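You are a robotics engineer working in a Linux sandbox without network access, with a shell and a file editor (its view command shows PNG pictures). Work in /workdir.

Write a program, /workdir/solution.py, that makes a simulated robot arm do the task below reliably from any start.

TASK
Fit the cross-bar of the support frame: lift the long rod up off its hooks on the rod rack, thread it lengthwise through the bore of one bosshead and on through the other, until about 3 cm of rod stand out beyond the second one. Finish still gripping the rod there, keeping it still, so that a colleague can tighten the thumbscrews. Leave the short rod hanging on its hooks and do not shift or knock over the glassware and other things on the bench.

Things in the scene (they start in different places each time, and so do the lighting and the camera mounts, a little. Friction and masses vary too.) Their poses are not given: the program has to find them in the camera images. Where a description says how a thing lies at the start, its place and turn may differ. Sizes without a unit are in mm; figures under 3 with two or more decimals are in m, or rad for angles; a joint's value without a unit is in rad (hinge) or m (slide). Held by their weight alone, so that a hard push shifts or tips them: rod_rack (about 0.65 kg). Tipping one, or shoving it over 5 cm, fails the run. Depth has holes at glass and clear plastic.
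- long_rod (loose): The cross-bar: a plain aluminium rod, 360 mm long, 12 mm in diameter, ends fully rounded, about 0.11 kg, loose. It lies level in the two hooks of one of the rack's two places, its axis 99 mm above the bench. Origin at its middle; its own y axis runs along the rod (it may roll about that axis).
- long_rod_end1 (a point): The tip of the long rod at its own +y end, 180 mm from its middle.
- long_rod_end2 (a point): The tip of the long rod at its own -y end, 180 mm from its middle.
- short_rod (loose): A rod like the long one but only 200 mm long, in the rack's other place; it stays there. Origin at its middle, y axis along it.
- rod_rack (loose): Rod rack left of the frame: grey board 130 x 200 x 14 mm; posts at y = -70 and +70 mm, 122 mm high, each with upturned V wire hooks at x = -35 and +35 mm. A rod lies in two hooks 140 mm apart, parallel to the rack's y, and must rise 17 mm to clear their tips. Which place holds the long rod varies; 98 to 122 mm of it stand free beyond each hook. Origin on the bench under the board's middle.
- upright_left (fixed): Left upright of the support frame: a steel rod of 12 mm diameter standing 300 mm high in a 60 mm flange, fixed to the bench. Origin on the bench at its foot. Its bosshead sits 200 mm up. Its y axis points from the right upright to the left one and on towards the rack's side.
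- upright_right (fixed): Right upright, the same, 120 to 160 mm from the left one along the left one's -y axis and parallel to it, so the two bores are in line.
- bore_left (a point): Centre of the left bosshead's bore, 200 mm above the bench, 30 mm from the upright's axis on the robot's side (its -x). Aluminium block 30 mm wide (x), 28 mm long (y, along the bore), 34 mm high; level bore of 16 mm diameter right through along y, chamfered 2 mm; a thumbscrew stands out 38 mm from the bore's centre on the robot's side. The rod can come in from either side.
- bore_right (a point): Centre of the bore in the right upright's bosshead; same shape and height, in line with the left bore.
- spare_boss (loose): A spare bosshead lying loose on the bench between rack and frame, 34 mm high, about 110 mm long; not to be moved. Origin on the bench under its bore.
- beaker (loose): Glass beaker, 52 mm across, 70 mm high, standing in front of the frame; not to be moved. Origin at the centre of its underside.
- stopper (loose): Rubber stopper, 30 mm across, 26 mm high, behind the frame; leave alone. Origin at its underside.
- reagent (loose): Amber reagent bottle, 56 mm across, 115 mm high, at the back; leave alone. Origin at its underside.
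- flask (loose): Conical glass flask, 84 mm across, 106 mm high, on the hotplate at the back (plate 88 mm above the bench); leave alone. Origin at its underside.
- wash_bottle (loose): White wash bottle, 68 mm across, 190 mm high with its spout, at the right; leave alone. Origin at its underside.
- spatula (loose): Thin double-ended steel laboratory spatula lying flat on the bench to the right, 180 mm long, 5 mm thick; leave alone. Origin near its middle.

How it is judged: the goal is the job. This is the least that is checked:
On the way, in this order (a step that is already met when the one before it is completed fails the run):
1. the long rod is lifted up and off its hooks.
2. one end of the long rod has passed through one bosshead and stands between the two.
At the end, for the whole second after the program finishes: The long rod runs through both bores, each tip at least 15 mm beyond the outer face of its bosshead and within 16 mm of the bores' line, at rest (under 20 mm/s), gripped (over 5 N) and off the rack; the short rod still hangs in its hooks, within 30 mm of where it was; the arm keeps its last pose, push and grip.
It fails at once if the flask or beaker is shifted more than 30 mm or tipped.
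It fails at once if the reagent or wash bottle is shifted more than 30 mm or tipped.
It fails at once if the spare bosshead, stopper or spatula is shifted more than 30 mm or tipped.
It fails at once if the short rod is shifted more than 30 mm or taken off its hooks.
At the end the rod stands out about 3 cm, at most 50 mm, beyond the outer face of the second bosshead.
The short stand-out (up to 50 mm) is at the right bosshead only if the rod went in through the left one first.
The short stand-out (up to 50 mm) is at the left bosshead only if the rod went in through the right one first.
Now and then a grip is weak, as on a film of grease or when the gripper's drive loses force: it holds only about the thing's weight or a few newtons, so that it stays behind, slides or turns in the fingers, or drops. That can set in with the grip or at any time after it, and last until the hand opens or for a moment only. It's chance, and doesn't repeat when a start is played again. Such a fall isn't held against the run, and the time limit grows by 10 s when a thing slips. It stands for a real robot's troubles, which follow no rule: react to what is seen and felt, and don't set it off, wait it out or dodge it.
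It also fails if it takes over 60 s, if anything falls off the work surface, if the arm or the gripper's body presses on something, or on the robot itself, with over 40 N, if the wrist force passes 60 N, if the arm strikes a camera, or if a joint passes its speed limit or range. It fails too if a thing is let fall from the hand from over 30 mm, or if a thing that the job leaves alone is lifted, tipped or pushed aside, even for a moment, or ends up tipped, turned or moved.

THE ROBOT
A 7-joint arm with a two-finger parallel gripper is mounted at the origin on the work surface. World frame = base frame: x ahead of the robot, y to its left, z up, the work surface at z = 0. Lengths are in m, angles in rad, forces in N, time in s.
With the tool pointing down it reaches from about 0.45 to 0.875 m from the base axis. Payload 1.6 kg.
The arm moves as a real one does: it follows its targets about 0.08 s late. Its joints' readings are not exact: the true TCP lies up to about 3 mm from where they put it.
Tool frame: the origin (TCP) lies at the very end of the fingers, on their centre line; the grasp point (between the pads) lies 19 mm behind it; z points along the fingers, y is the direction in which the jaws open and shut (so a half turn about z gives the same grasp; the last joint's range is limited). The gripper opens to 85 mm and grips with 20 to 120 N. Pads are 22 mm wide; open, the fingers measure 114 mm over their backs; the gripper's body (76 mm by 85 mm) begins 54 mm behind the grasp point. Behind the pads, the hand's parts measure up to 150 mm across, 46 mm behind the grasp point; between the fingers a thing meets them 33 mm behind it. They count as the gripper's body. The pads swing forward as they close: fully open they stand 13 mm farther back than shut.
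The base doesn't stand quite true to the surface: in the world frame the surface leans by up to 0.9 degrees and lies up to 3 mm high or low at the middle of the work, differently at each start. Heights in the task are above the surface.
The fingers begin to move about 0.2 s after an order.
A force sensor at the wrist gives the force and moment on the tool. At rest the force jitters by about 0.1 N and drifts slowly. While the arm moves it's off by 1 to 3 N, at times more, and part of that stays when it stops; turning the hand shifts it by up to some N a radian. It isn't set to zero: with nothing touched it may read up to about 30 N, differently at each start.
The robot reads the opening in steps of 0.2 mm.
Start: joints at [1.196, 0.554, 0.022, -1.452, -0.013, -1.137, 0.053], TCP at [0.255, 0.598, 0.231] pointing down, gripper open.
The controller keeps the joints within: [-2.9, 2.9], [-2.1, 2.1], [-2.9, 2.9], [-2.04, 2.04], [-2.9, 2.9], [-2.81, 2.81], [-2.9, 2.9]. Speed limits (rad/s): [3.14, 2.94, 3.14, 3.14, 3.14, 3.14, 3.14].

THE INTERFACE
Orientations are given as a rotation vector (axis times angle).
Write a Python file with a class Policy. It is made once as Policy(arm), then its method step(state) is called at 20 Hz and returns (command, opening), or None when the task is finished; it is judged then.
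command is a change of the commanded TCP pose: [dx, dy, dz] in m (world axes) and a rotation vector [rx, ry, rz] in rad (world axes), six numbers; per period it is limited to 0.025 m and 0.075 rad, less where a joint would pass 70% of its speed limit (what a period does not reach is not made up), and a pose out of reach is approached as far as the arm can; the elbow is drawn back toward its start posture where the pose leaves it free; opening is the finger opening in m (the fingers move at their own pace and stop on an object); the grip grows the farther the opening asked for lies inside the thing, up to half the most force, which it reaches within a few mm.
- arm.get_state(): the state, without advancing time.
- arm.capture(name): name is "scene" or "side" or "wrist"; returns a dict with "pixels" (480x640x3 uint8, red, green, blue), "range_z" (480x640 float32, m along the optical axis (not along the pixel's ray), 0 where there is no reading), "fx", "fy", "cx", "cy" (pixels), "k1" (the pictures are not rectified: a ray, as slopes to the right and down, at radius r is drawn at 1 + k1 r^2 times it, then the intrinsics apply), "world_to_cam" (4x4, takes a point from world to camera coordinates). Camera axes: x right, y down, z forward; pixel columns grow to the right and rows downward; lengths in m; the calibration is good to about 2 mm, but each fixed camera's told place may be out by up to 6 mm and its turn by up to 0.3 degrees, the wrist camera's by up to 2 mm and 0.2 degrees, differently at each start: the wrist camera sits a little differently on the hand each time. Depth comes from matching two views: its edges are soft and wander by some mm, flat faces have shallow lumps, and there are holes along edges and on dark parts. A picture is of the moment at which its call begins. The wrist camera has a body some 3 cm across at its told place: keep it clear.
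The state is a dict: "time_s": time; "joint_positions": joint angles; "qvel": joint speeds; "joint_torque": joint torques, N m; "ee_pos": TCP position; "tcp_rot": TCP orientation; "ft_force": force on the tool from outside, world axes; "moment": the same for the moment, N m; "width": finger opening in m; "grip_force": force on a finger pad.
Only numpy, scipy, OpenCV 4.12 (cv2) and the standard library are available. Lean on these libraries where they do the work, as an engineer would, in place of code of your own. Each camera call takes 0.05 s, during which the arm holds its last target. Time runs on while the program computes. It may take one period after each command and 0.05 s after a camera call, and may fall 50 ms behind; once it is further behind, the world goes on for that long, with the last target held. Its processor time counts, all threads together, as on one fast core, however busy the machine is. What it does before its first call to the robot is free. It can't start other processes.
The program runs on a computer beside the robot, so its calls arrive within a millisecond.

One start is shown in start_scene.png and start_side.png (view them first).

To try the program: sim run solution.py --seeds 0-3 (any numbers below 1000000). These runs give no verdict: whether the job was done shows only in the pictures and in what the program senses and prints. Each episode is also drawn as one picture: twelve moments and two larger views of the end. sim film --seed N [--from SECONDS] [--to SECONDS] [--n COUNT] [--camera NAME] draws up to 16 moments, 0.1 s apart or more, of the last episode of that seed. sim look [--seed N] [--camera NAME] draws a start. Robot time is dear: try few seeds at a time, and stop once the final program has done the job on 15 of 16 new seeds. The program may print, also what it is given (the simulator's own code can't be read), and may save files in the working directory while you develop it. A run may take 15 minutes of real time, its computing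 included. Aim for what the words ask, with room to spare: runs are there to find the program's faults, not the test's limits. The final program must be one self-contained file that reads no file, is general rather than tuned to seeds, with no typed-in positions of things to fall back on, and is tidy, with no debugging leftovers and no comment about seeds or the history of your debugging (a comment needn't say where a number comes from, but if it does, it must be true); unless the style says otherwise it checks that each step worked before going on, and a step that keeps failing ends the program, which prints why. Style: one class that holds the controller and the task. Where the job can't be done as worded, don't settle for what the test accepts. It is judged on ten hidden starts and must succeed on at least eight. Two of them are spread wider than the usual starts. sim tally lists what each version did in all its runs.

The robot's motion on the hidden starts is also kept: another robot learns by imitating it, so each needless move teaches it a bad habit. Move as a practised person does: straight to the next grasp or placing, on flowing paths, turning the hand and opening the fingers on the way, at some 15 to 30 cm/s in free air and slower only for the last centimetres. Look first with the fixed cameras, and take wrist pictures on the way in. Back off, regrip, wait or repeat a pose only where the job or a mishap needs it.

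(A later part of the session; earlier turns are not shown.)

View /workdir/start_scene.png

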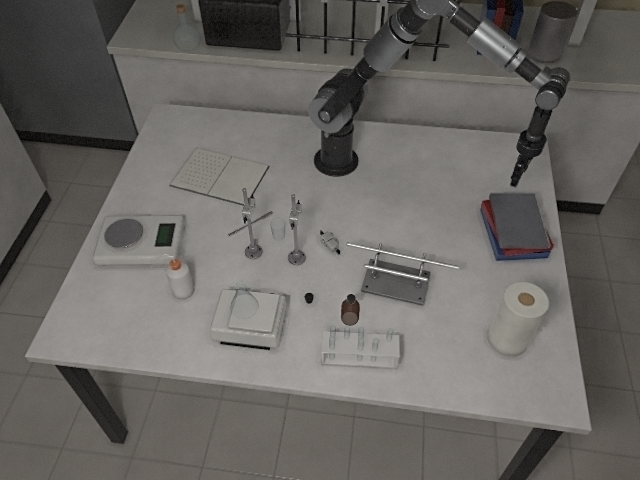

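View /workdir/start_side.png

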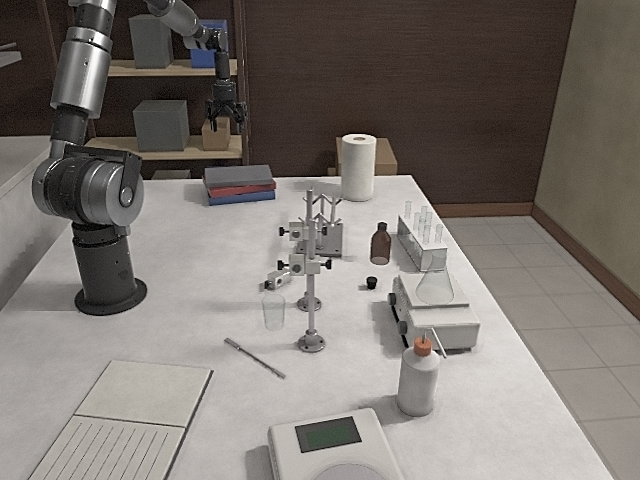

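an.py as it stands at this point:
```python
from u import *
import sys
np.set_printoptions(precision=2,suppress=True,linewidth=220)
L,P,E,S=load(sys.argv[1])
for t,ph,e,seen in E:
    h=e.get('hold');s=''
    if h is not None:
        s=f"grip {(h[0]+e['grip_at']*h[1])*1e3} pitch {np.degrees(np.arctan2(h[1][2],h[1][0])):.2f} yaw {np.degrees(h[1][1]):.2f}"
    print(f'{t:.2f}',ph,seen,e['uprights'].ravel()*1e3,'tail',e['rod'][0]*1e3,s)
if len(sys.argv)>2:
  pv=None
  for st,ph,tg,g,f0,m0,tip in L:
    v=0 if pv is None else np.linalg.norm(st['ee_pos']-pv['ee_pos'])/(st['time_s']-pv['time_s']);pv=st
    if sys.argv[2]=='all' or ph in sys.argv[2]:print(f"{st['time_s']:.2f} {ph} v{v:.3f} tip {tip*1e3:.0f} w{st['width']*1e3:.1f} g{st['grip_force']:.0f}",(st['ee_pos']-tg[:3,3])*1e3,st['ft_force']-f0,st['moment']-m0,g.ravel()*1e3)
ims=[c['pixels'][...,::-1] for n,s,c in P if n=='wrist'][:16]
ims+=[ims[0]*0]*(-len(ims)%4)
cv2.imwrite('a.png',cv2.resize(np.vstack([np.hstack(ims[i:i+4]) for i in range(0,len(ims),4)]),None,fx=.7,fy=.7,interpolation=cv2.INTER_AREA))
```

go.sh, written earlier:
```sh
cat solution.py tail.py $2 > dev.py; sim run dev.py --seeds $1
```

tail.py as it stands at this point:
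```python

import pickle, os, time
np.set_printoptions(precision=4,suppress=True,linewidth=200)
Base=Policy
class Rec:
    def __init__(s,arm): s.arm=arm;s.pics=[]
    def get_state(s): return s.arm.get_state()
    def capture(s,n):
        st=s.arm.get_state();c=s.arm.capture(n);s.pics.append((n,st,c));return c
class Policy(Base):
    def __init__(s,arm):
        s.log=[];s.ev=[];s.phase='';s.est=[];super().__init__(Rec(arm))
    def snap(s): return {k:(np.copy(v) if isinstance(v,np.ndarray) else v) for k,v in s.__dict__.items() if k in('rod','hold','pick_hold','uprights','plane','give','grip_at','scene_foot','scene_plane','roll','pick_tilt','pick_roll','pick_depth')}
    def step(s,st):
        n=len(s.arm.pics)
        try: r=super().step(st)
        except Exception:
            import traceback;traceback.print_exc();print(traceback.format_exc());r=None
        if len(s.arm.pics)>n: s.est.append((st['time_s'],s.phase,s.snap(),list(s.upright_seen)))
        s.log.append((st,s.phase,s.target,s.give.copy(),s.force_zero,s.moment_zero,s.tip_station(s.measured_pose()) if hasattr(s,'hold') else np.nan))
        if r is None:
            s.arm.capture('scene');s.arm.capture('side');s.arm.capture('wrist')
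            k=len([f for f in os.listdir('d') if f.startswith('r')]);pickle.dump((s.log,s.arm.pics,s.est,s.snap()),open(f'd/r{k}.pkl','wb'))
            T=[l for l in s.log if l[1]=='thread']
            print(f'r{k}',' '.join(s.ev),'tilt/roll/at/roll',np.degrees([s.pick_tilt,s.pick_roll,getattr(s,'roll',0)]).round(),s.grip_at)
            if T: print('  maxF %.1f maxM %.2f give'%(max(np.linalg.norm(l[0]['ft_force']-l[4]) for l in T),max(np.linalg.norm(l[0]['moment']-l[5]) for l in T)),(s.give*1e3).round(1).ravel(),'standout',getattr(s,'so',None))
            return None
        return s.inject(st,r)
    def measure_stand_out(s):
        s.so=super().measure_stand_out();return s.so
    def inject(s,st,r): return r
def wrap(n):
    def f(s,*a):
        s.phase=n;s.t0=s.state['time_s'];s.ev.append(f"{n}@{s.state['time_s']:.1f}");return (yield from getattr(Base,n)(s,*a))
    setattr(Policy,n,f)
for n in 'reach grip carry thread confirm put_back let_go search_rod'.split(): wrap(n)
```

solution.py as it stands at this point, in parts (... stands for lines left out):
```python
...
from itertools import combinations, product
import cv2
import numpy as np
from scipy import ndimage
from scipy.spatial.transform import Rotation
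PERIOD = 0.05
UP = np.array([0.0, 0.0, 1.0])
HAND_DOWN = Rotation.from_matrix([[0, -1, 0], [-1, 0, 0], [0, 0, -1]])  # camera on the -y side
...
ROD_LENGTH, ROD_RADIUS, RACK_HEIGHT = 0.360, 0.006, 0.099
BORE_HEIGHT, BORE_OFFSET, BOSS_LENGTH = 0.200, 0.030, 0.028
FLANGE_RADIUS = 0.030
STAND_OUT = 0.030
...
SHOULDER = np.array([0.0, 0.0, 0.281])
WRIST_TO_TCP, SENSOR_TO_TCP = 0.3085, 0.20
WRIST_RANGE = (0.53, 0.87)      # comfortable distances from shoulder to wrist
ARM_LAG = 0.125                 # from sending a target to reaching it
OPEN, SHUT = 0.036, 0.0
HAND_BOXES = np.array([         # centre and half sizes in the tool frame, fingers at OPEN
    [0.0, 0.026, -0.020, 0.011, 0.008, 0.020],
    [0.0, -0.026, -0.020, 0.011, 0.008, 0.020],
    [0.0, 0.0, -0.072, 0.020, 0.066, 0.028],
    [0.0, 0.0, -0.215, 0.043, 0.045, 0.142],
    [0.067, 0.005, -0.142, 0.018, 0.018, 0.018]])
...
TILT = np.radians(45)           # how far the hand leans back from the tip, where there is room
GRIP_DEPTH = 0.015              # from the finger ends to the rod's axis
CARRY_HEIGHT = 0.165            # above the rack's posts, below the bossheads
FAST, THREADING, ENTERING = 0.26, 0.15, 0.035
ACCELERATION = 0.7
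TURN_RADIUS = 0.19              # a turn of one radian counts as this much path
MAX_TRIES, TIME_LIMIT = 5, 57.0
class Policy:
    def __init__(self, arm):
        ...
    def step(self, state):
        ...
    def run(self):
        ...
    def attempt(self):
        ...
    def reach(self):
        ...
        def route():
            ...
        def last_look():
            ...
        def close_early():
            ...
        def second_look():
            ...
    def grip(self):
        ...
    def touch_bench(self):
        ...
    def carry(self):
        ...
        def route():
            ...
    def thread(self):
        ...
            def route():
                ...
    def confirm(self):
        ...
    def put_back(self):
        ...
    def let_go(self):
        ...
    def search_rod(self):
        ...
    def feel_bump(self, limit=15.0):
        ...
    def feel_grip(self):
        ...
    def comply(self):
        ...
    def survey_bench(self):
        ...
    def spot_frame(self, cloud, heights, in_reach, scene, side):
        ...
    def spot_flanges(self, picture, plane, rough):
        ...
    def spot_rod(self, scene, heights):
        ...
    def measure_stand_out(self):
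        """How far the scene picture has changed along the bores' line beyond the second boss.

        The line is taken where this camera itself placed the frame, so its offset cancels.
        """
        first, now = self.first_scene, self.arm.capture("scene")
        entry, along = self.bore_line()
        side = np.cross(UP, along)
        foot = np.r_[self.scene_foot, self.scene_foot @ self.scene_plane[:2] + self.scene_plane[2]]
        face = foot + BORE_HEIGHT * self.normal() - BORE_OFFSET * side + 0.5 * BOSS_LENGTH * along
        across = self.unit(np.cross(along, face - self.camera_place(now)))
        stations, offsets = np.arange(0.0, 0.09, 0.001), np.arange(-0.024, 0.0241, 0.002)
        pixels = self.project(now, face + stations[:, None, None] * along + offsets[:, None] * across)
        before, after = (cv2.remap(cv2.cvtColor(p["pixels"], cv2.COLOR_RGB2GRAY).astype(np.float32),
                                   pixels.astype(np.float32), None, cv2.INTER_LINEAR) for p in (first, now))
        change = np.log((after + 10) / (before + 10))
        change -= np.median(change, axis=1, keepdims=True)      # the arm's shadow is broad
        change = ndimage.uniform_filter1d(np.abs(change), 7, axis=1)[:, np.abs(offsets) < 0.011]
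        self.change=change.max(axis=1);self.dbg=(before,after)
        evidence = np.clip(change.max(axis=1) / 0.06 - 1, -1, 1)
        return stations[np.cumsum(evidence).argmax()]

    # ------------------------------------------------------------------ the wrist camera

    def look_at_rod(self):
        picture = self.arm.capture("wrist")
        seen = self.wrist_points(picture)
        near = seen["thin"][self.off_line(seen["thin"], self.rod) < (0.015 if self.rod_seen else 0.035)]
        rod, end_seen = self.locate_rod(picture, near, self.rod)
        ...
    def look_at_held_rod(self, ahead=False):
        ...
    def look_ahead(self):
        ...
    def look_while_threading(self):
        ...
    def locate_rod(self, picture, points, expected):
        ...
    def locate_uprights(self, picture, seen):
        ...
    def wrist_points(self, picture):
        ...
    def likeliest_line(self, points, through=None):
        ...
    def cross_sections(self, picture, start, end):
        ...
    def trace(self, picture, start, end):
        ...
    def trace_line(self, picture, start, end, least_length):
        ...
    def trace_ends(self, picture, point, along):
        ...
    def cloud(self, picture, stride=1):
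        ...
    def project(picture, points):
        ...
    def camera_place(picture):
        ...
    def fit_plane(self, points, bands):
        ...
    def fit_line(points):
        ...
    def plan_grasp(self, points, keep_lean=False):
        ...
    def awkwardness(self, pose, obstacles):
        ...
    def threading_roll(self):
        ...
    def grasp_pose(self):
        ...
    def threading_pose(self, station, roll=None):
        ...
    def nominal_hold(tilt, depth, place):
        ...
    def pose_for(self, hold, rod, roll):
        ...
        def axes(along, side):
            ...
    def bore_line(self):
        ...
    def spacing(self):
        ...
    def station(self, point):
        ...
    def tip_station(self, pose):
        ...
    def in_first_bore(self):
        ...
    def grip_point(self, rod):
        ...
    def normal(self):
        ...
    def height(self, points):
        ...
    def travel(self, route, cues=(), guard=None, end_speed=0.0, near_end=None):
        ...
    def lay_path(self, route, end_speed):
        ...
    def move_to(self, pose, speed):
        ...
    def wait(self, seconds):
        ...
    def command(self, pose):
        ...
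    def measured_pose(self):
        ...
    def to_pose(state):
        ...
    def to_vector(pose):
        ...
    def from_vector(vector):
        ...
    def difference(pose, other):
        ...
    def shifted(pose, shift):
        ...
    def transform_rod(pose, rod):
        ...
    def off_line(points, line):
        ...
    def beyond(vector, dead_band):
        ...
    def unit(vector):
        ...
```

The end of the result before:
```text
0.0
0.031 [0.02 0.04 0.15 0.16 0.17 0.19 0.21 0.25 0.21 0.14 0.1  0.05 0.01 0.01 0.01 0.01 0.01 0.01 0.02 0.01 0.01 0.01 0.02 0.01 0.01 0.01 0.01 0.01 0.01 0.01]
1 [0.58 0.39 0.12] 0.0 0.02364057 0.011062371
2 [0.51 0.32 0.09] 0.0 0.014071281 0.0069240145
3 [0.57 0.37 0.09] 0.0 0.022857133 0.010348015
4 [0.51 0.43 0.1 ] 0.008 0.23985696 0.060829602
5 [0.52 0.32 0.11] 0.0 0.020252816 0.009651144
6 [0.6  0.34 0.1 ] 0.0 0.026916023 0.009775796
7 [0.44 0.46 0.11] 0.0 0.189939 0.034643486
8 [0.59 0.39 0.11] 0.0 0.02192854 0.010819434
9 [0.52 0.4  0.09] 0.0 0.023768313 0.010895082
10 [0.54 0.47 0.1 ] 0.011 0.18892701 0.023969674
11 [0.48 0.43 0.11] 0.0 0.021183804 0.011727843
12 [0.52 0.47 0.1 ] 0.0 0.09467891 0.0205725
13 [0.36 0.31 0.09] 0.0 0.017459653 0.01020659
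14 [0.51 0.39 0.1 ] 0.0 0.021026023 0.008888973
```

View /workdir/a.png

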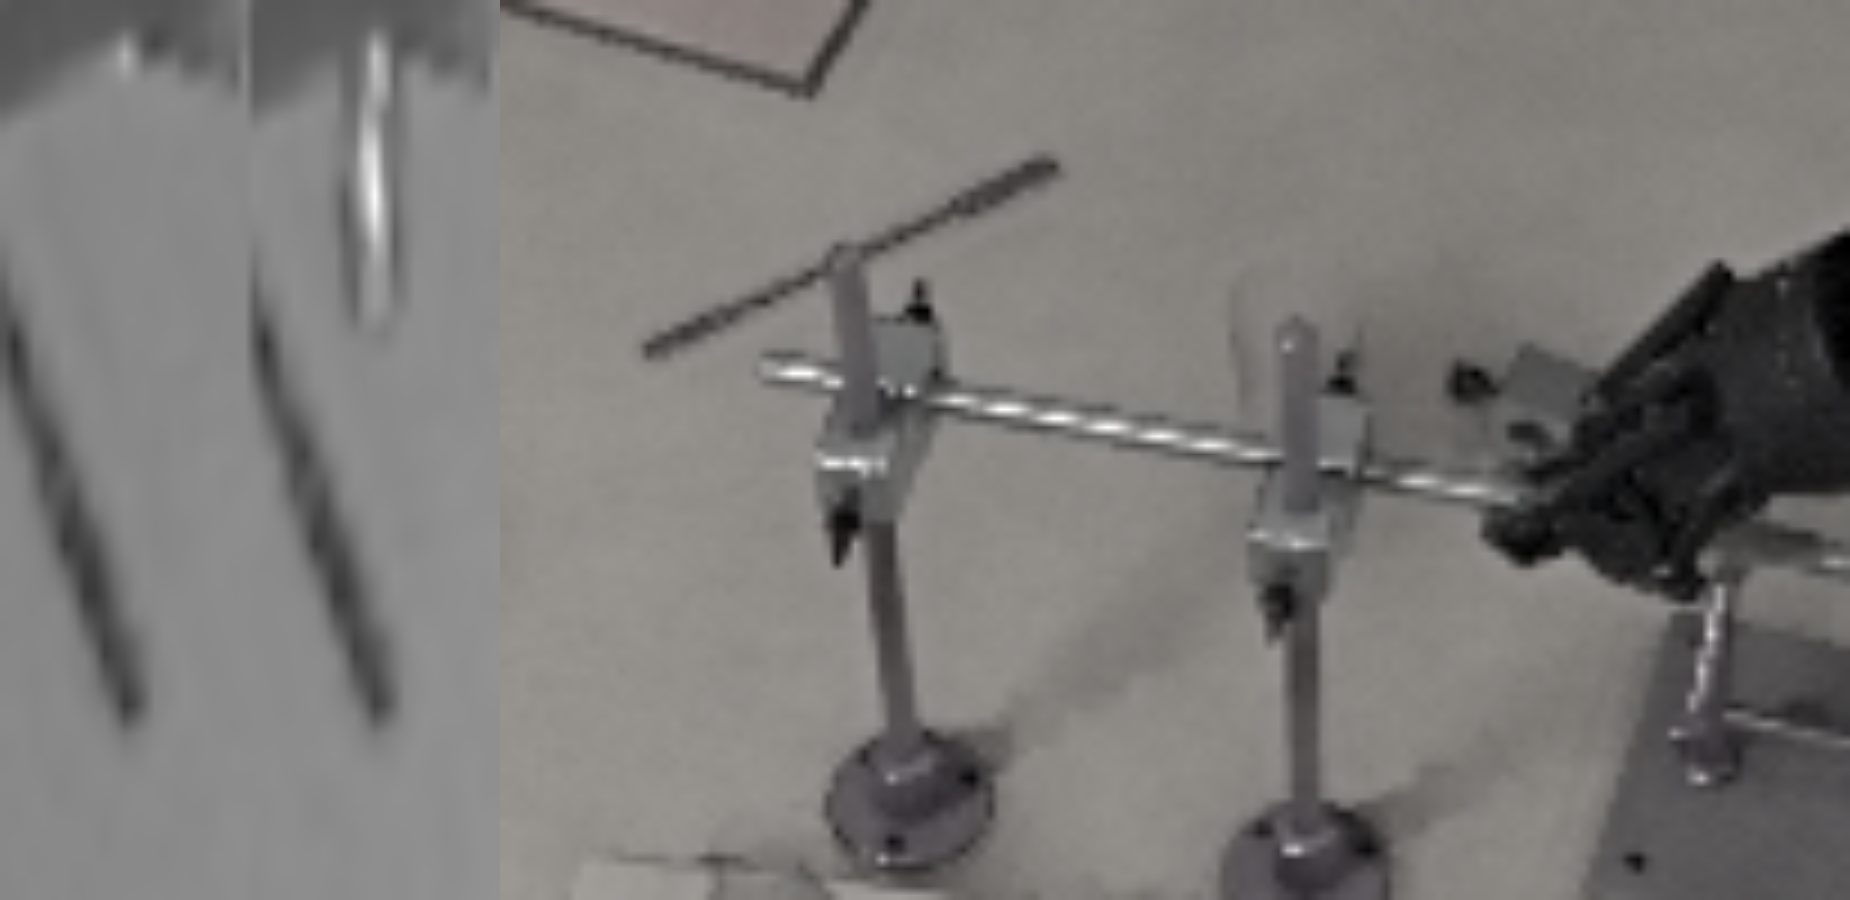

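```bash
cd /workdir; python3 - <<'E'
s=open('solution.py').read()
a=s.index("        before, after = (cv2.remap");b=s.index("    # ------------------------------------------------------------------ the wrist camera")
s=s[:a]+'''        before, after = (cv2.remap(cv2.cvtColor(p["pixels"], cv2.COLOR_RGB2GRAY).astype(np.float32),
                                   pixels, None, cv2.INTER_LINEAR) for p in (first, now))
        change = np.log((after + 10) / (before + 10))
        change -= np.median(change, axis=1, keepdims=True)      # the arm's shadow is broad
        change = ndimage.uniform_filter1d(np.abs(change), 7, axis=1)[:, middle].max(axis=1)
        depth = cv2.remap(now["range_z"], pixels, None, cv2.INTER_NEAREST)[:, middle]
        raised = depth.min(axis=1) < (face - self.camera_place(now)) @ now["world_to_cam"][2, :3] + 0.17
        self.dbg=(change,raised)
        return stations[np.cumsum(np.where(raised & (change > 0.045), 1.0, -0.3)).argmax()]

'''+s[b:]
s=s.replace("""        pixels = self.project(now, face + stations[:, None, None] * along + offsets[:, None] * across)
""","""        middle = np.abs(offsets) < 0.011
        samples = face + stations[:, None, None] * along + offsets[:, None] * across
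        pixels = self.project(now, samples).astype(np.float32)
""").replace("np.arange(0.0, 0.09, 0.001)","np.arange(0.005, 0.09, 0.001)")
open('solution.py','w').write(s)
s=open('tail.py').read()
s=s.replace("return s.so","print('  change',(s.dbg[0][:45:3]*100).astype(int),'raised to',5+np.argmin(s.dbg[1]));return s.so")
open('tail.py','w').write(s)
E
sh go.sh 0-5 | grep -v -e printed -e drawn
```

```text
seed 0: stopped at 7.46 s: the force at the wrist passed 60 N (7.46 s, 0.14 s of it while the program computed)
  peaks (forces smoothed over 0.04 s; joint_speed as a share of its limit): {'wrist_N': 62.61, 'joint_speed': 0.35}
    4.1 s: the grip lost its force.
    7.4 s: the hand or the rod ran into something.
seed 1: ran (9.81 s, 0.06 s of it while the program computed)
  peaks (forces smoothed over 0.04 s; joint_speed as a share of its limit): {'wrist_N': 2.7, 'joint_speed': 0.33}
      change [44 43 43 40 37 34 34 22  9  2  0  0  0  0  0] raised to 33
    Done: the rod is held through both bossheads.
    r15 reach@0.0 grip@3.3 carry@3.5 thread@5.3 confirm@8.1 tilt/roll/at/roll [45.  0. 35.] 0.082
      maxF 3.0 maxM 0.24 give [0. 0. 0. 0. 0. 0.] standout 0.030000000000000002
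seed 2: ran (8.92 s, 0.07 s of it while the program computed)
  peaks (forces smoothed over 0.04 s; joint_speed as a share of its limit): {'wrist_N': 2.6, 'joint_speed': 0.35}
      change [ 3 13 17 15 10 14 18 14 14 11  1  2  2  2  1] raised to 37
    Done: the rod is held through both bossheads.
    r17 reach@0.0 grip@3.2 carry@3.3 thread@4.5 confirm@7.2 tilt/roll/at/roll [45.  0.  0.] 0.074
      maxF 3.0 maxM 0.11 give [0. 0. 0. 0. 0. 0.] standout 0.033
seed 3: ran (9.62 s, 0.07 s of it while the program computed)
  peaks (forces smoothed over 0.04 s; joint_speed as a share of its limit): {'wrist_N': 3.21, 'joint_speed': 0.35}
      change [14 13 11 11 12 13 15 13  4  1  1  1  1  1  0] raised to 29
    Done: the rod is held through both bossheads.
    r16 reach@0.0 grip@3.4 carry@3.5 thread@5.1 confirm@7.9 tilt/roll/at/roll [45.  0.  0.] 0.074
      maxF 4.0 maxM 0.19 give [0. 0. 0. 0. 0. 0.] standout 0.028
seed 4: ran (9.05 s)
  peaks (forces smoothed over 0.04 s; joint_speed as a share of its limit): {'wrist_N': 2.66, 'joint_speed': 0.34}
      change [ 1  5 12 16 14 11 11 12  5  0  0  1  1  1  0] raised to 47
    Done: the rod is held through both bossheads.
    r18 reach@0.0 grip@3.2 carry@3.4 thread@4.5 confirm@7.3 tilt/roll/at/roll [45.  0.  0.] 0.082
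      maxF 3.0 maxM 0.09 give [0. 0. 0. 0. 0. 0.] standout 0.029
seed 5: ran (9.42 s, 0.07 s of it while the program computed)
  peaks (forces smoothed over 0.04 s; joint_speed as a share of its limit): {'wrist_N': 2.95, 'joint_speed': 0.34}
      change [13 20 24 19 17 16 22 16  6  0  1  0  1  1  1] raised to 32
    Done: the rod is held through both bossheads.
    r19 reach@0.0 grip@3.5 carry@3.6 thread@4.9 confirm@7.7 tilt/roll/at/roll [45.  0.  0.] 0.074
      maxF 3.7 maxM 0.12 give [0. 0. 0. 0. 0. 0.] standout 0.029
6 run
```

```bash
cd /workdir; sim film --seed 0 --from 3.3 --to 7.5 --n 16 --camera side; sim film --seed 0 --from 3.3 --to 7.5 --n 16 --camera wrist; ls -t pics | head -12
```

```text
picture: /workdir/pics/part_0_0.png
picture: /workdir/pics/part_1_0.png
part_1_0.png
part_0_0.png
film_34_5.png
film_34_4.png
film_34_3.png
film_34_2.png
film_34_1.png
film_34_0.png
film_28_13.png
film_28_12.png
film_28_11.png
film_28_10.png
```

View /workdir/pics/part_0_0.png

View /workdir/pics/part_1_0.png

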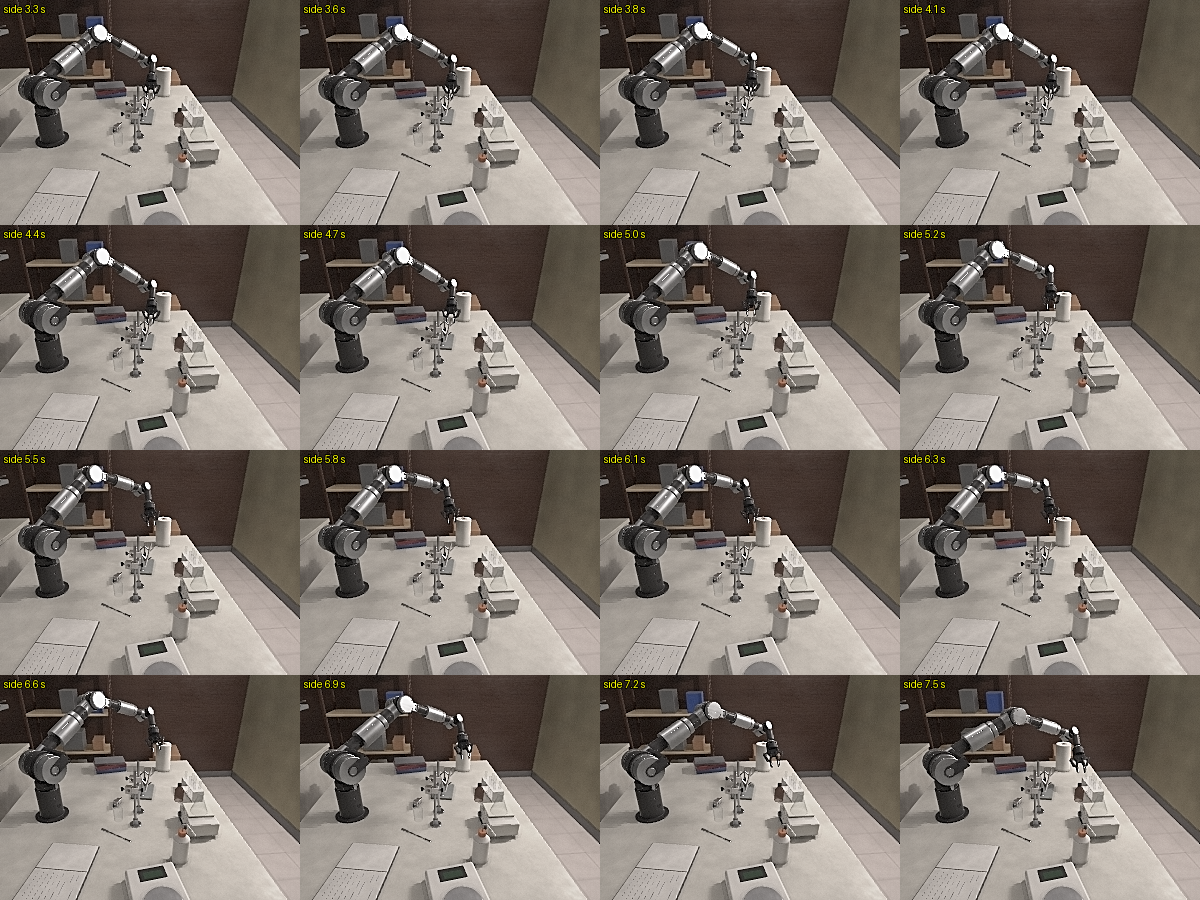

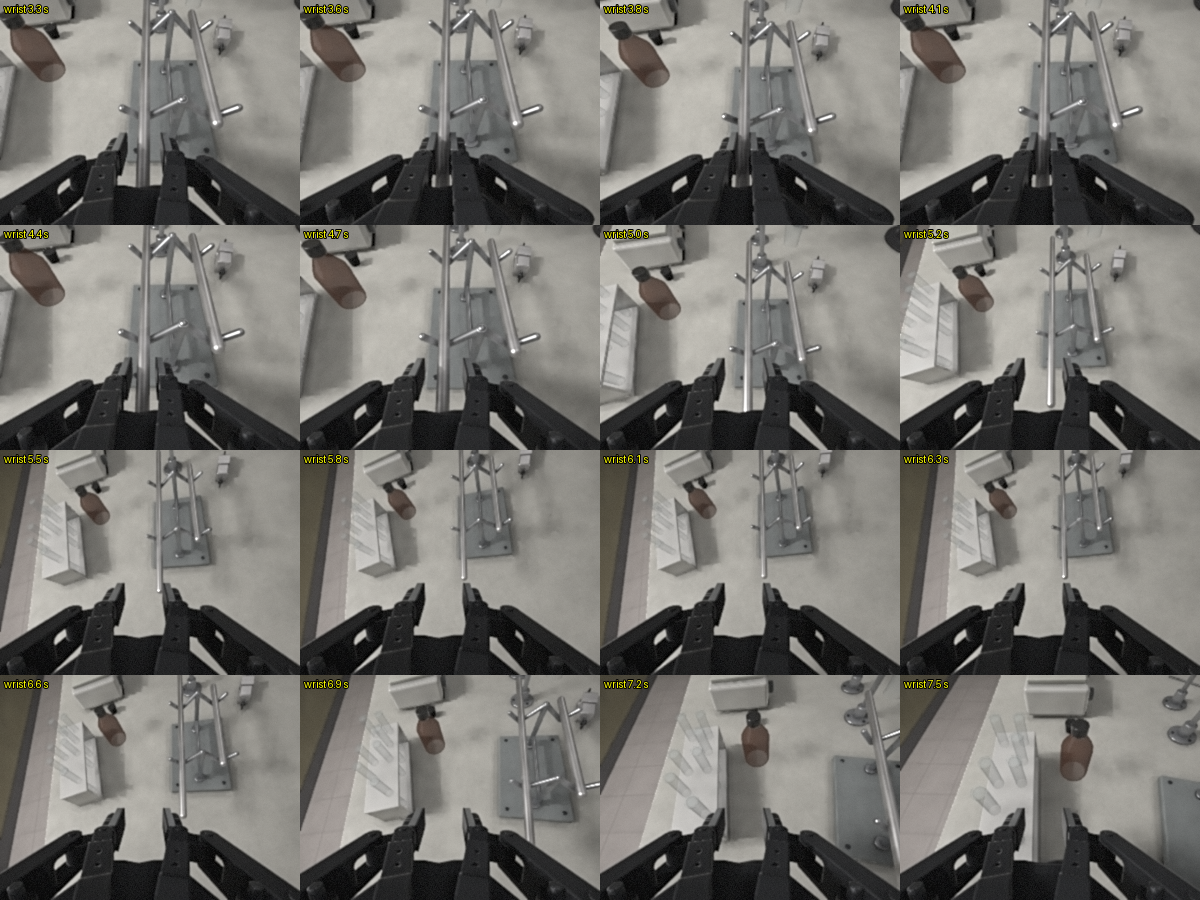

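```bash
cd /workdir; python3 an.py r15; python3 an.py r17; python3 an.py r19 carry,grip,thread| cut -c1-110 | head -70
```

```text
0.00 reach [False, False] [ 458.86 -166.21  189.57  497.21 -303.98  188.7 ] tail [508.08 324.62  88.6 ] 
2.21 reach [False, False] [ 459.01 -166.21  196.04  497.36 -303.98  195.12] tail [511.26 320.6   94.25] 
2.76 reach [False, False] [ 459.03 -166.21  196.9   497.38 -303.98  195.89] tail [512.25 320.69  95.35] 
3.76 carry [False, False] [ 459.03 -166.21  196.9   497.38 -303.98  195.89] tail [512.25 320.69  95.35] grip [  0.99  -2.58 -15.82] pitch 45.49 yaw 0.17
4.26 carry [True, False] [ 460.54 -167.41  196.25  498.88 -305.18  195.19] tail [512.25 320.69  95.35] grip [  1.07  -2.67 -15.9 ] pitch 45.50 yaw 0.16
4.96 carry [True, False] [ 459.21 -166.17  194.73  497.54 -303.95  193.64] tail [512.25 320.69  95.35] grip [  1.    -2.88 -15.82] pitch 45.37 yaw 0.23
6.56 thread [True, True] [ 459.15 -165.38  194.97  497.59 -302.71  193.76] tail [354.65  99.85 198.  ] grip [  1.13  -2.78 -15.96] pitch 45.46 yaw 0.23
8.26 confirm [True, True] [ 459.15 -165.38  194.97  497.59 -302.71  193.76] tail [383.46  -5.57 196.65] grip [  1.13  -2.78 -15.96] pitch 45.46 yaw 0.23
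0.00 reach [False, False] [ 514.64   -6.98  195.47  494.85 -137.31  193.58] tail [506.85 430.   101.36] 
2.12 reach [False, False] [ 514.65   -6.99  195.9   494.86 -137.32  194.7 ] tail [505.82 425.07  99.26] 
2.67 reach [False, False] [ 514.64   -6.98  195.57  494.86 -137.32  194.21] tail [507.35 424.95  99.46] 
3.62 carry [False, False] [ 514.64   -6.98  195.57  494.86 -137.32  194.21] tail [507.35 424.95  99.46] grip [ -0.14  -1.08 -14.68] pitch 45.44 yaw 0.25
3.88 carry [True, False] [ 510.59  -13.86  195.81  490.8  -144.19  194.42] tail [507.35 424.95  99.46] grip [ -0.1   -0.93 -14.73] pitch 45.42 yaw 0.19
4.08 carry [True, False] [ 510.01  -13.52  195.84  490.23 -143.85  194.36] tail [507.35 424.95  99.46] grip [ -0.08  -1.05 -14.74] pitch 45.38 yaw 0.23
5.62 thread [True, False] [ 510.01  -13.49  196.05  490.22 -143.82  194.57] tail [525.14 288.25 199.  ] grip [ -0.1   -1.09 -14.72] pitch 45.37 yaw 0.28
7.38 confirm [True, False] [ 510.01  -13.49  196.05  490.22 -143.82  194.57] tail [508.64 173.06 198.89] grip [ -0.1   -1.09 -14.72] pitch 45.37 yaw 0.28
0.00 reach [False, False] [ 612.94  -39.43  198.7   603.87 -183.9   197.27] tail [604.86 338.31 101.61] 
2.33 reach [False, False] [ 612.9   -39.37  194.23  603.82 -183.83  192.27] tail [609.23 339.78  98.68] 
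2.92 reach [True, False] [ 611.2   -40.52  195.09  602.12 -184.98  192.94] tail [608.86 339.8  100.01] 
3.88 carry [True, False] [ 611.2   -40.52  195.09  602.12 -184.98  192.94] tail [608.86 339.8  100.01] grip [ 
4.38 carry [True, False] [ 611.92  -40.4   195.32  602.84 -184.86  193.22] tail [608.86 339.8  100.01] grip [ 
4.58 carry [True, False] [ 612.21  -40.47  195.28  603.13 -184.93  193.19] tail [608.86 339.8  100.01] grip [ 
6.17 thread [True, False] [ 611.17  -40.01  195.47  602.09 -184.47  193.29] tail [599.6  246.27 198.83] grip [
7.88 confirm [True, False] [ 611.17  -40.01  195.47  602.09 -184.47  193.29] tail [592.41 132.92 198.48] grip 
3.48 grip v0.008 tip nan w22.7 g0 [ 0.19  0.21 -0.27] [-0.59  0.07 -0.78] [ 0.53  0.08 -0.7 ] [0. 0. 0. 0. 0. 
3.52 grip v0.004 tip nan w15.2 g0 [ 0.34  0.11 -0.25] [-0.06  0.33 -0.84] [ 0.51  0.09 -0.71] [0. 0. 0. 0. 0. 
3.58 grip v0.002 tip nan w10.1 g60 [ 0.3   0.15 -0.16] [-0.76  0.03 -0.66] [ 0.52  0.15 -0.85] [0. 0. 0. 0. 0.
3.62 carry v0.003 tip -4 w10.1 g60 [ 0.35  0.21 -1.81] [-1.3   0.01 -0.92] [ 0.53  0.19 -0.97] [0. 0. 0. 0. 0.
3.67 carry v0.002 tip -4 w10.1 g60 [ 0.4   0.26 -5.27] [-1.23  0.44 -1.14] [ 0.54  0.22 -1.01] [0. 0. 0. 0. 0.
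3.73 carry v0.013 tip -4 w10.1 g60 [ 0.34  0.23 -9.83] [-0.14  0.61 -1.85] [ 0.74  0.16 -0.91] [0. 0. 0. 0. 0.
3.77 carry v0.042 tip -4 w10.1 g60 [  0.3    0.24 -14.7 ] [ 0.86  0.2  -2.76] [ 0.9   0.04 -0.68] [0. 0. 0. 0.
3.83 carry v0.083 tip -4 w10.1 g60 [ -0.06  -1.03 -24.62] [ 0.13 -0.36 -3.45] [ 0.88  0.05 -0.69] [0. 0. 0. 0.
3.88 carry v0.128 tip -4 w10.1 g60 [ -1.03  -5.64 -29.04] [ 0.55  0.5  -4.96] [ 0.94  0.04 -0.73] [0. 0. 0. 0.
3.98 carry v0.187 tip -5 w10.1 g60 [ -0.51  -9.09 -16.75] [ 1.59 -0.23 -0.95] [ 0.78  0.03 -0.68] [0. 0. 0. 0.
4.03 carry v0.167 tip -8 w10.1 g60 [ -0.69 -13.53 -14.27] [ 1.63 -0.85 -0.49] [ 0.77  0.05 -0.72] [0. 0. 0. 0.
4.08 carry v0.178 tip -12 w10.1 g60 [ -0.75 -15.65  -9.87] [ 1.48 -0.18  0.74] [ 0.72  0.06 -0.7 ] [0. 0. 0. 0
4.12 carry v0.176 tip -18 w10.1 g60 [ -0.5  -15.18  -6.23] [-1.23  0.17 -0.43] [ 0.74  0.07 -0.71] [0. 0. 0. 0
4.17 carry v0.164 tip -25 w10.1 g60 [ -0.08 -13.13  -5.37] [-0.27 -0.48 -0.01] [ 0.8   0.07 -0.72] [0. 0. 0. 0
4.22 carry v0.143 tip -31 w10.1 g60 [  0.39 -10.51  -7.37] [ 0.74  0.5  -0.27] [ 0.83  0.06 -0.7 ] [0. 0. 0. 0
4.28 carry v0.118 tip -36 w10.1 g60 [  0.9   -7.85 -11.87] [-0.56  1.37 -0.86] [ 0.87  0.06 -0.71] [0. 0. 0. 0
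4.33 carry v0.098 tip -40 w10.1 g60 [  1.48  -5.05 -17.94] [-0.06  0.86 -0.32] [ 0.89  0.05 -0.71] [0. 0. 0. 0
4.38 carry v0.092 tip -42 w10.1 g60 [  1.52  -2.65 -19.85] [ 1.57 -0.19 -1.45] [ 0.93  0.03 -0.71] [0. 0. 0. 0
4.47 carry v0.129 tip -44 w10.1 g60 [  1.65   0.93 -10.66] [-0.89  1.99 -0.75] [ 0.81  0.09 -0.74] [0. 0. 0. 0
4.53 carry v0.103 tip -44 w10.1 g60 [ 2.43  6.85 -9.48] [-1.29  0.45 -0.  ] [ 0.83  0.07 -0.7 ] [0. 0. 0. 0. 0
4.58 carry v0.091 tip -43 w10.1 g60 [ 2.39 14.41 -6.77] [0.6  1.39 0.08] [ 0.84  0.07 -0.71] [0. 0. 0. 0. 0. 0
4.67 carry v0.085 tip -37 w10.1 g60 [ 0.58 14.11 -1.08] [ 0.22  0.52 -0.2 ] [ 0.74  0.11 -0.75] [0. 0. 0. 0. 0
4.72 carry v0.070 tip -34 w10.1 g60 [ 0.28 14.85 -0.71] [ 0.09  1.31 -0.35] [ 0.89  0.07 -0.7 ] [0. 0. 0. 0. 0
4.78 carry v0.116 tip -28 w10.1 g60 [-0.54 12.31 -0.7 ] [-2.32 -0.21 -1.  ] [ 0.84  0.1  -0.73] [0. 0. 0. 0. 0
4.83 carry v0.112 tip -22 w10.1 g60 [-0.99  8.86 -0.14] [-1.33  0.14 -2.28] [ 0.79  0.11 -0.74] [0. 0. 0. 0. 0
4.88 carry v0.091 tip -18 w10.1 g60 [-0.65  5.9   0.45] [-1.81  0.43 -0.8 ] [ 0.8   0.1  -0.71] [0. 0. 0. 0. 0
4.92 thread v0.071 tip -14 w10.1 g60 [-0.06  4.18  0.88] [0. 0. 0.] [0. 0. 0.] [0. 0. 0. 0. 0. 0.]
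4.97 thread v0.045 tip -12 w10.1 g60 [0.33 3.72 0.71] [-0.49  0.2   0.48] [ 0.02 -0.    0.  ] [0. 0. 0. 0. 0. 
5.03 thread v0.034 tip -11 w10.1 g60 [0.44 3.91 0.03] [0.   0.65 0.81] [ 0.06 -0.01  0.02] [0. 0. 0. 0. 0. 0.]
5.08 thread v0.033 tip -9 w10.1 g60 [ 0.35  4.19 -0.66] [0.12 1.34 0.62] [ 0.05 -0.   -0.  ] [0. 0. 0. 0. 0. 0
5.12 thread v0.034 tip -8 w10.1 g60 [ 0.26  4.29 -1.08] [0.98 0.41 1.23] [ 0.08 -0.01 -0.  ] [0. 0. 0. 0. 0. 0
5.17 thread v0.036 tip -6 w10.1 g60 [ 0.24  4.25 -1.2 ] [ 0.73 -0.25  1.49] [ 0.05  0.01 -0.  ] [0. 0. 0. 0. 0
5.22 thread v0.037 tip -4 w10.1 g60 [ 0.28  4.17 -1.15] [ 0.21 -0.28  1.14] [ 0.05 -0.01 -0.01] [0. 0. 0. 0. 0
5.28 thread v0.036 tip -2 w10.1 g60 [ 0.33  4.12 -1.  ] [ 0.37 -0.08  0.86] [ 0.04 -0.   -0.01] [0. 0. 0. 0. 0
5.33 thread v0.036 tip -0 w10.1 g60 [ 0.36  4.08 -0.85] [0.98 0.14 0.86] [ 0.05 -0.01  0.  ] [0. 0. 0. 0. 0. 0
5.38 thread v0.035 tip 1 w10.1 g60 [ 0.4   4.08 -0.73] [-0.12  0.25  0.7 ] [ 0.06 -0.01 -0.  ] [0. 0. 0. 0. 0.
5.42 thread v0.035 tip 3 w10.1 g60 [ 0.4   4.07 -0.67] [ 0.02 -0.09  0.5 ] [ 0.04  0.01 -0.01] [0. 0. 0. 0. 0.
5.47 thread v0.036 tip 5 w10.1 g60 [ 0.41  4.04 -0.67] [ 0.6  -0.04  0.15] [ 0.03 -0.   -0.01] [0. 0. 0. 0. 0.
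5.53 thread v0.035 tip 7 w10.1 g60 [ 0.51  5.79 -0.62] [ 0.67 -0.16  0.66] [ 0.04 -0.01 -0.01] [0. 0. 0. 0. 0.
5.58 thread v0.036 tip 8 w10.1 g60 [ 0.75  9.23 -0.62] [1.17 0.22 0.75] [ 0.06  0.   -0.01] [0. 0. 0. 0. 0. 0.
5.62 thread v0.050 tip 11 w10.1 g60 [ 1.06 13.72 -0.87] [0.43 0.65 0.47] [0.09 0.   0.01] [0. 0. 0. 0. 0. 0.]
5.67 thread v0.084 tip 15 w10.1 g60 [ 1.2  17.06 -1.27] [ 0.3  -0.51  0.46] [ 0.07 -0.03 -0.  ] [0. 0. 0. 0. 0
5.72 thread v0.116 tip 21 w10.1 g60 [ 0.98 18.84 -1.76] [1.01 2.36 1.53] [ 0.03  0.01 -0.03] [0. 0. 0. 0. 0. 0
5.78 thread v0.140 tip 28 w10.1 g60 [ 0.68 19.36 -1.9 ] [0.09 1.01 1.9 ] [ 0.01  0.02 -0.04] [0. 0. 0. 0. 0. 0
5.83 thread v0.153 tip 36 w10.1 g60 [ 0.61 19.19 -1.58] [-0.11 -1.09  3.54] [ 0.03  0.01 -0.02] [0. 0. 0. 0. 0
5.88 thread v0.155 tip 43 w10.1 g60 [ 0.75 18.92 -1.11] [-0.52 -1.46  2.17] [0.05 0.   0.  ] [0. 0. 0. 0. 0. 0
5.92 thread v0.154 tip 51 w10.1 g60 [ 0.88 18.73 -0.73] [-0.54 -0.81  1.56] [ 0.04 -0.   -0.01] [0. 0. 0. 0. 0
5.97 thread v0.151 tip 59 w10.1 g60 [ 0.92 18.66 -0.55] [-0.3  -0.42  1.46] [ 0.05 -0.01  0.01] [0. 0. 0. 0. 0
6.03 thread v0.150 tip 66 w10.1 g60 [ 0.95 18.66 -0.52] [ 0.1  -1.08  0.63] [ 0.06  0.   -0.01] [0. 0. 0. 0. 0
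6.08 thread v0.149 tip 74 w10.1 g60 [ 0.94 18.69 -0.55] [ 0.4  -0.87  2.  ] [ 0.04  0.   -0.01] [0. 0. 0. 0. 0
6.12 thread v0.150 tip 81 w10.1 g60 [ 1.19 22.45 -0.52] [0.11 0.83 0.62] [ 0.06 -0.    0.  ] [0. 0. 0. 0. 0. 0
6.17 thread v0.151 tip 89 w10.1 g60 [ 1.77 25.78 -0.66] [ 1.26 -0.67  1.34] [ 0.07  0.   -0.01] [0. 0. 0. 0. 0
6.28 thread v0.154 tip 104 w10.1 g60 [ 0.97 16.49 -0.16] [-1.09  0.99  1.36] [-0.03  0.04 -0.05] [0. 0. 0. 0. 
6.33 thread v0.117 tip 110 w10.1 g60 [ 1.59 15.56 -0.41] [-1.01  0.65  0.78] [ 0.11 -0.04  0.03] [0. 0. 0. 0. 
6.38 thread v0.144 tip 117 w10.1 g60 [ 1.2 12.2 -0.7] [0.37 0.24 0.39] [ 0.05 -0.    0.01] [0. 0. 0. 0. 0. 0.]
6.42 thread v0.130 tip 124 w10.1 g60 [ 0.58  8.51 -0.4 ] [ 0.4  -1.04 -0.26] [ 0.02  0.01 -0.01] [0. 0. 0. 0. 
6.47 thread v0.096 tip 129 w10.1 g60 [ 0.42  5.52 -0.11] [ 0.36 -1.43  0.27] [-0.01 -0.   -0.01] [0. 0. 0. 0. 
6.53 thread v0.065 tip 132 w10.1 g60 [0.48 4.02 0.04] [ 0.89 -1.1   0.02] [ 0.03 -0.    0.  ] [0. 0. 0. 0. 0. 
6.58 thread v0.046 tip 134 w10.1 g60 [0.59 3.43 0.14] [ 0.63 -0.8   0.94] [ 0.05  0.   -0.  ] [0. 0. 0. 0. 0. 
6.62 thread v0.038 tip 136 w10.1 g60 [0.72 3.26 0.21] [1.   0.5  0.96] [ 0.04 -0.   -0.  ] [0. 0. 0. 0. 0. 0.]
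6.67 thread v0.034 tip 138 w10.1 g60 [0.76 3.29 0.15] [ 0.85 -0.28  1.41] [ 0.03 -0.01 -0.  ] [0. 0. 0. 0. 0. 
6.72 thread v0.031 tip 139 w10.1 g60 [ 0.7   3.5  -0.09] [-0.08 -0.8   1.7 ] [ 0.04 -0.01 -0.  ] [0. 0. 0. 0.
```

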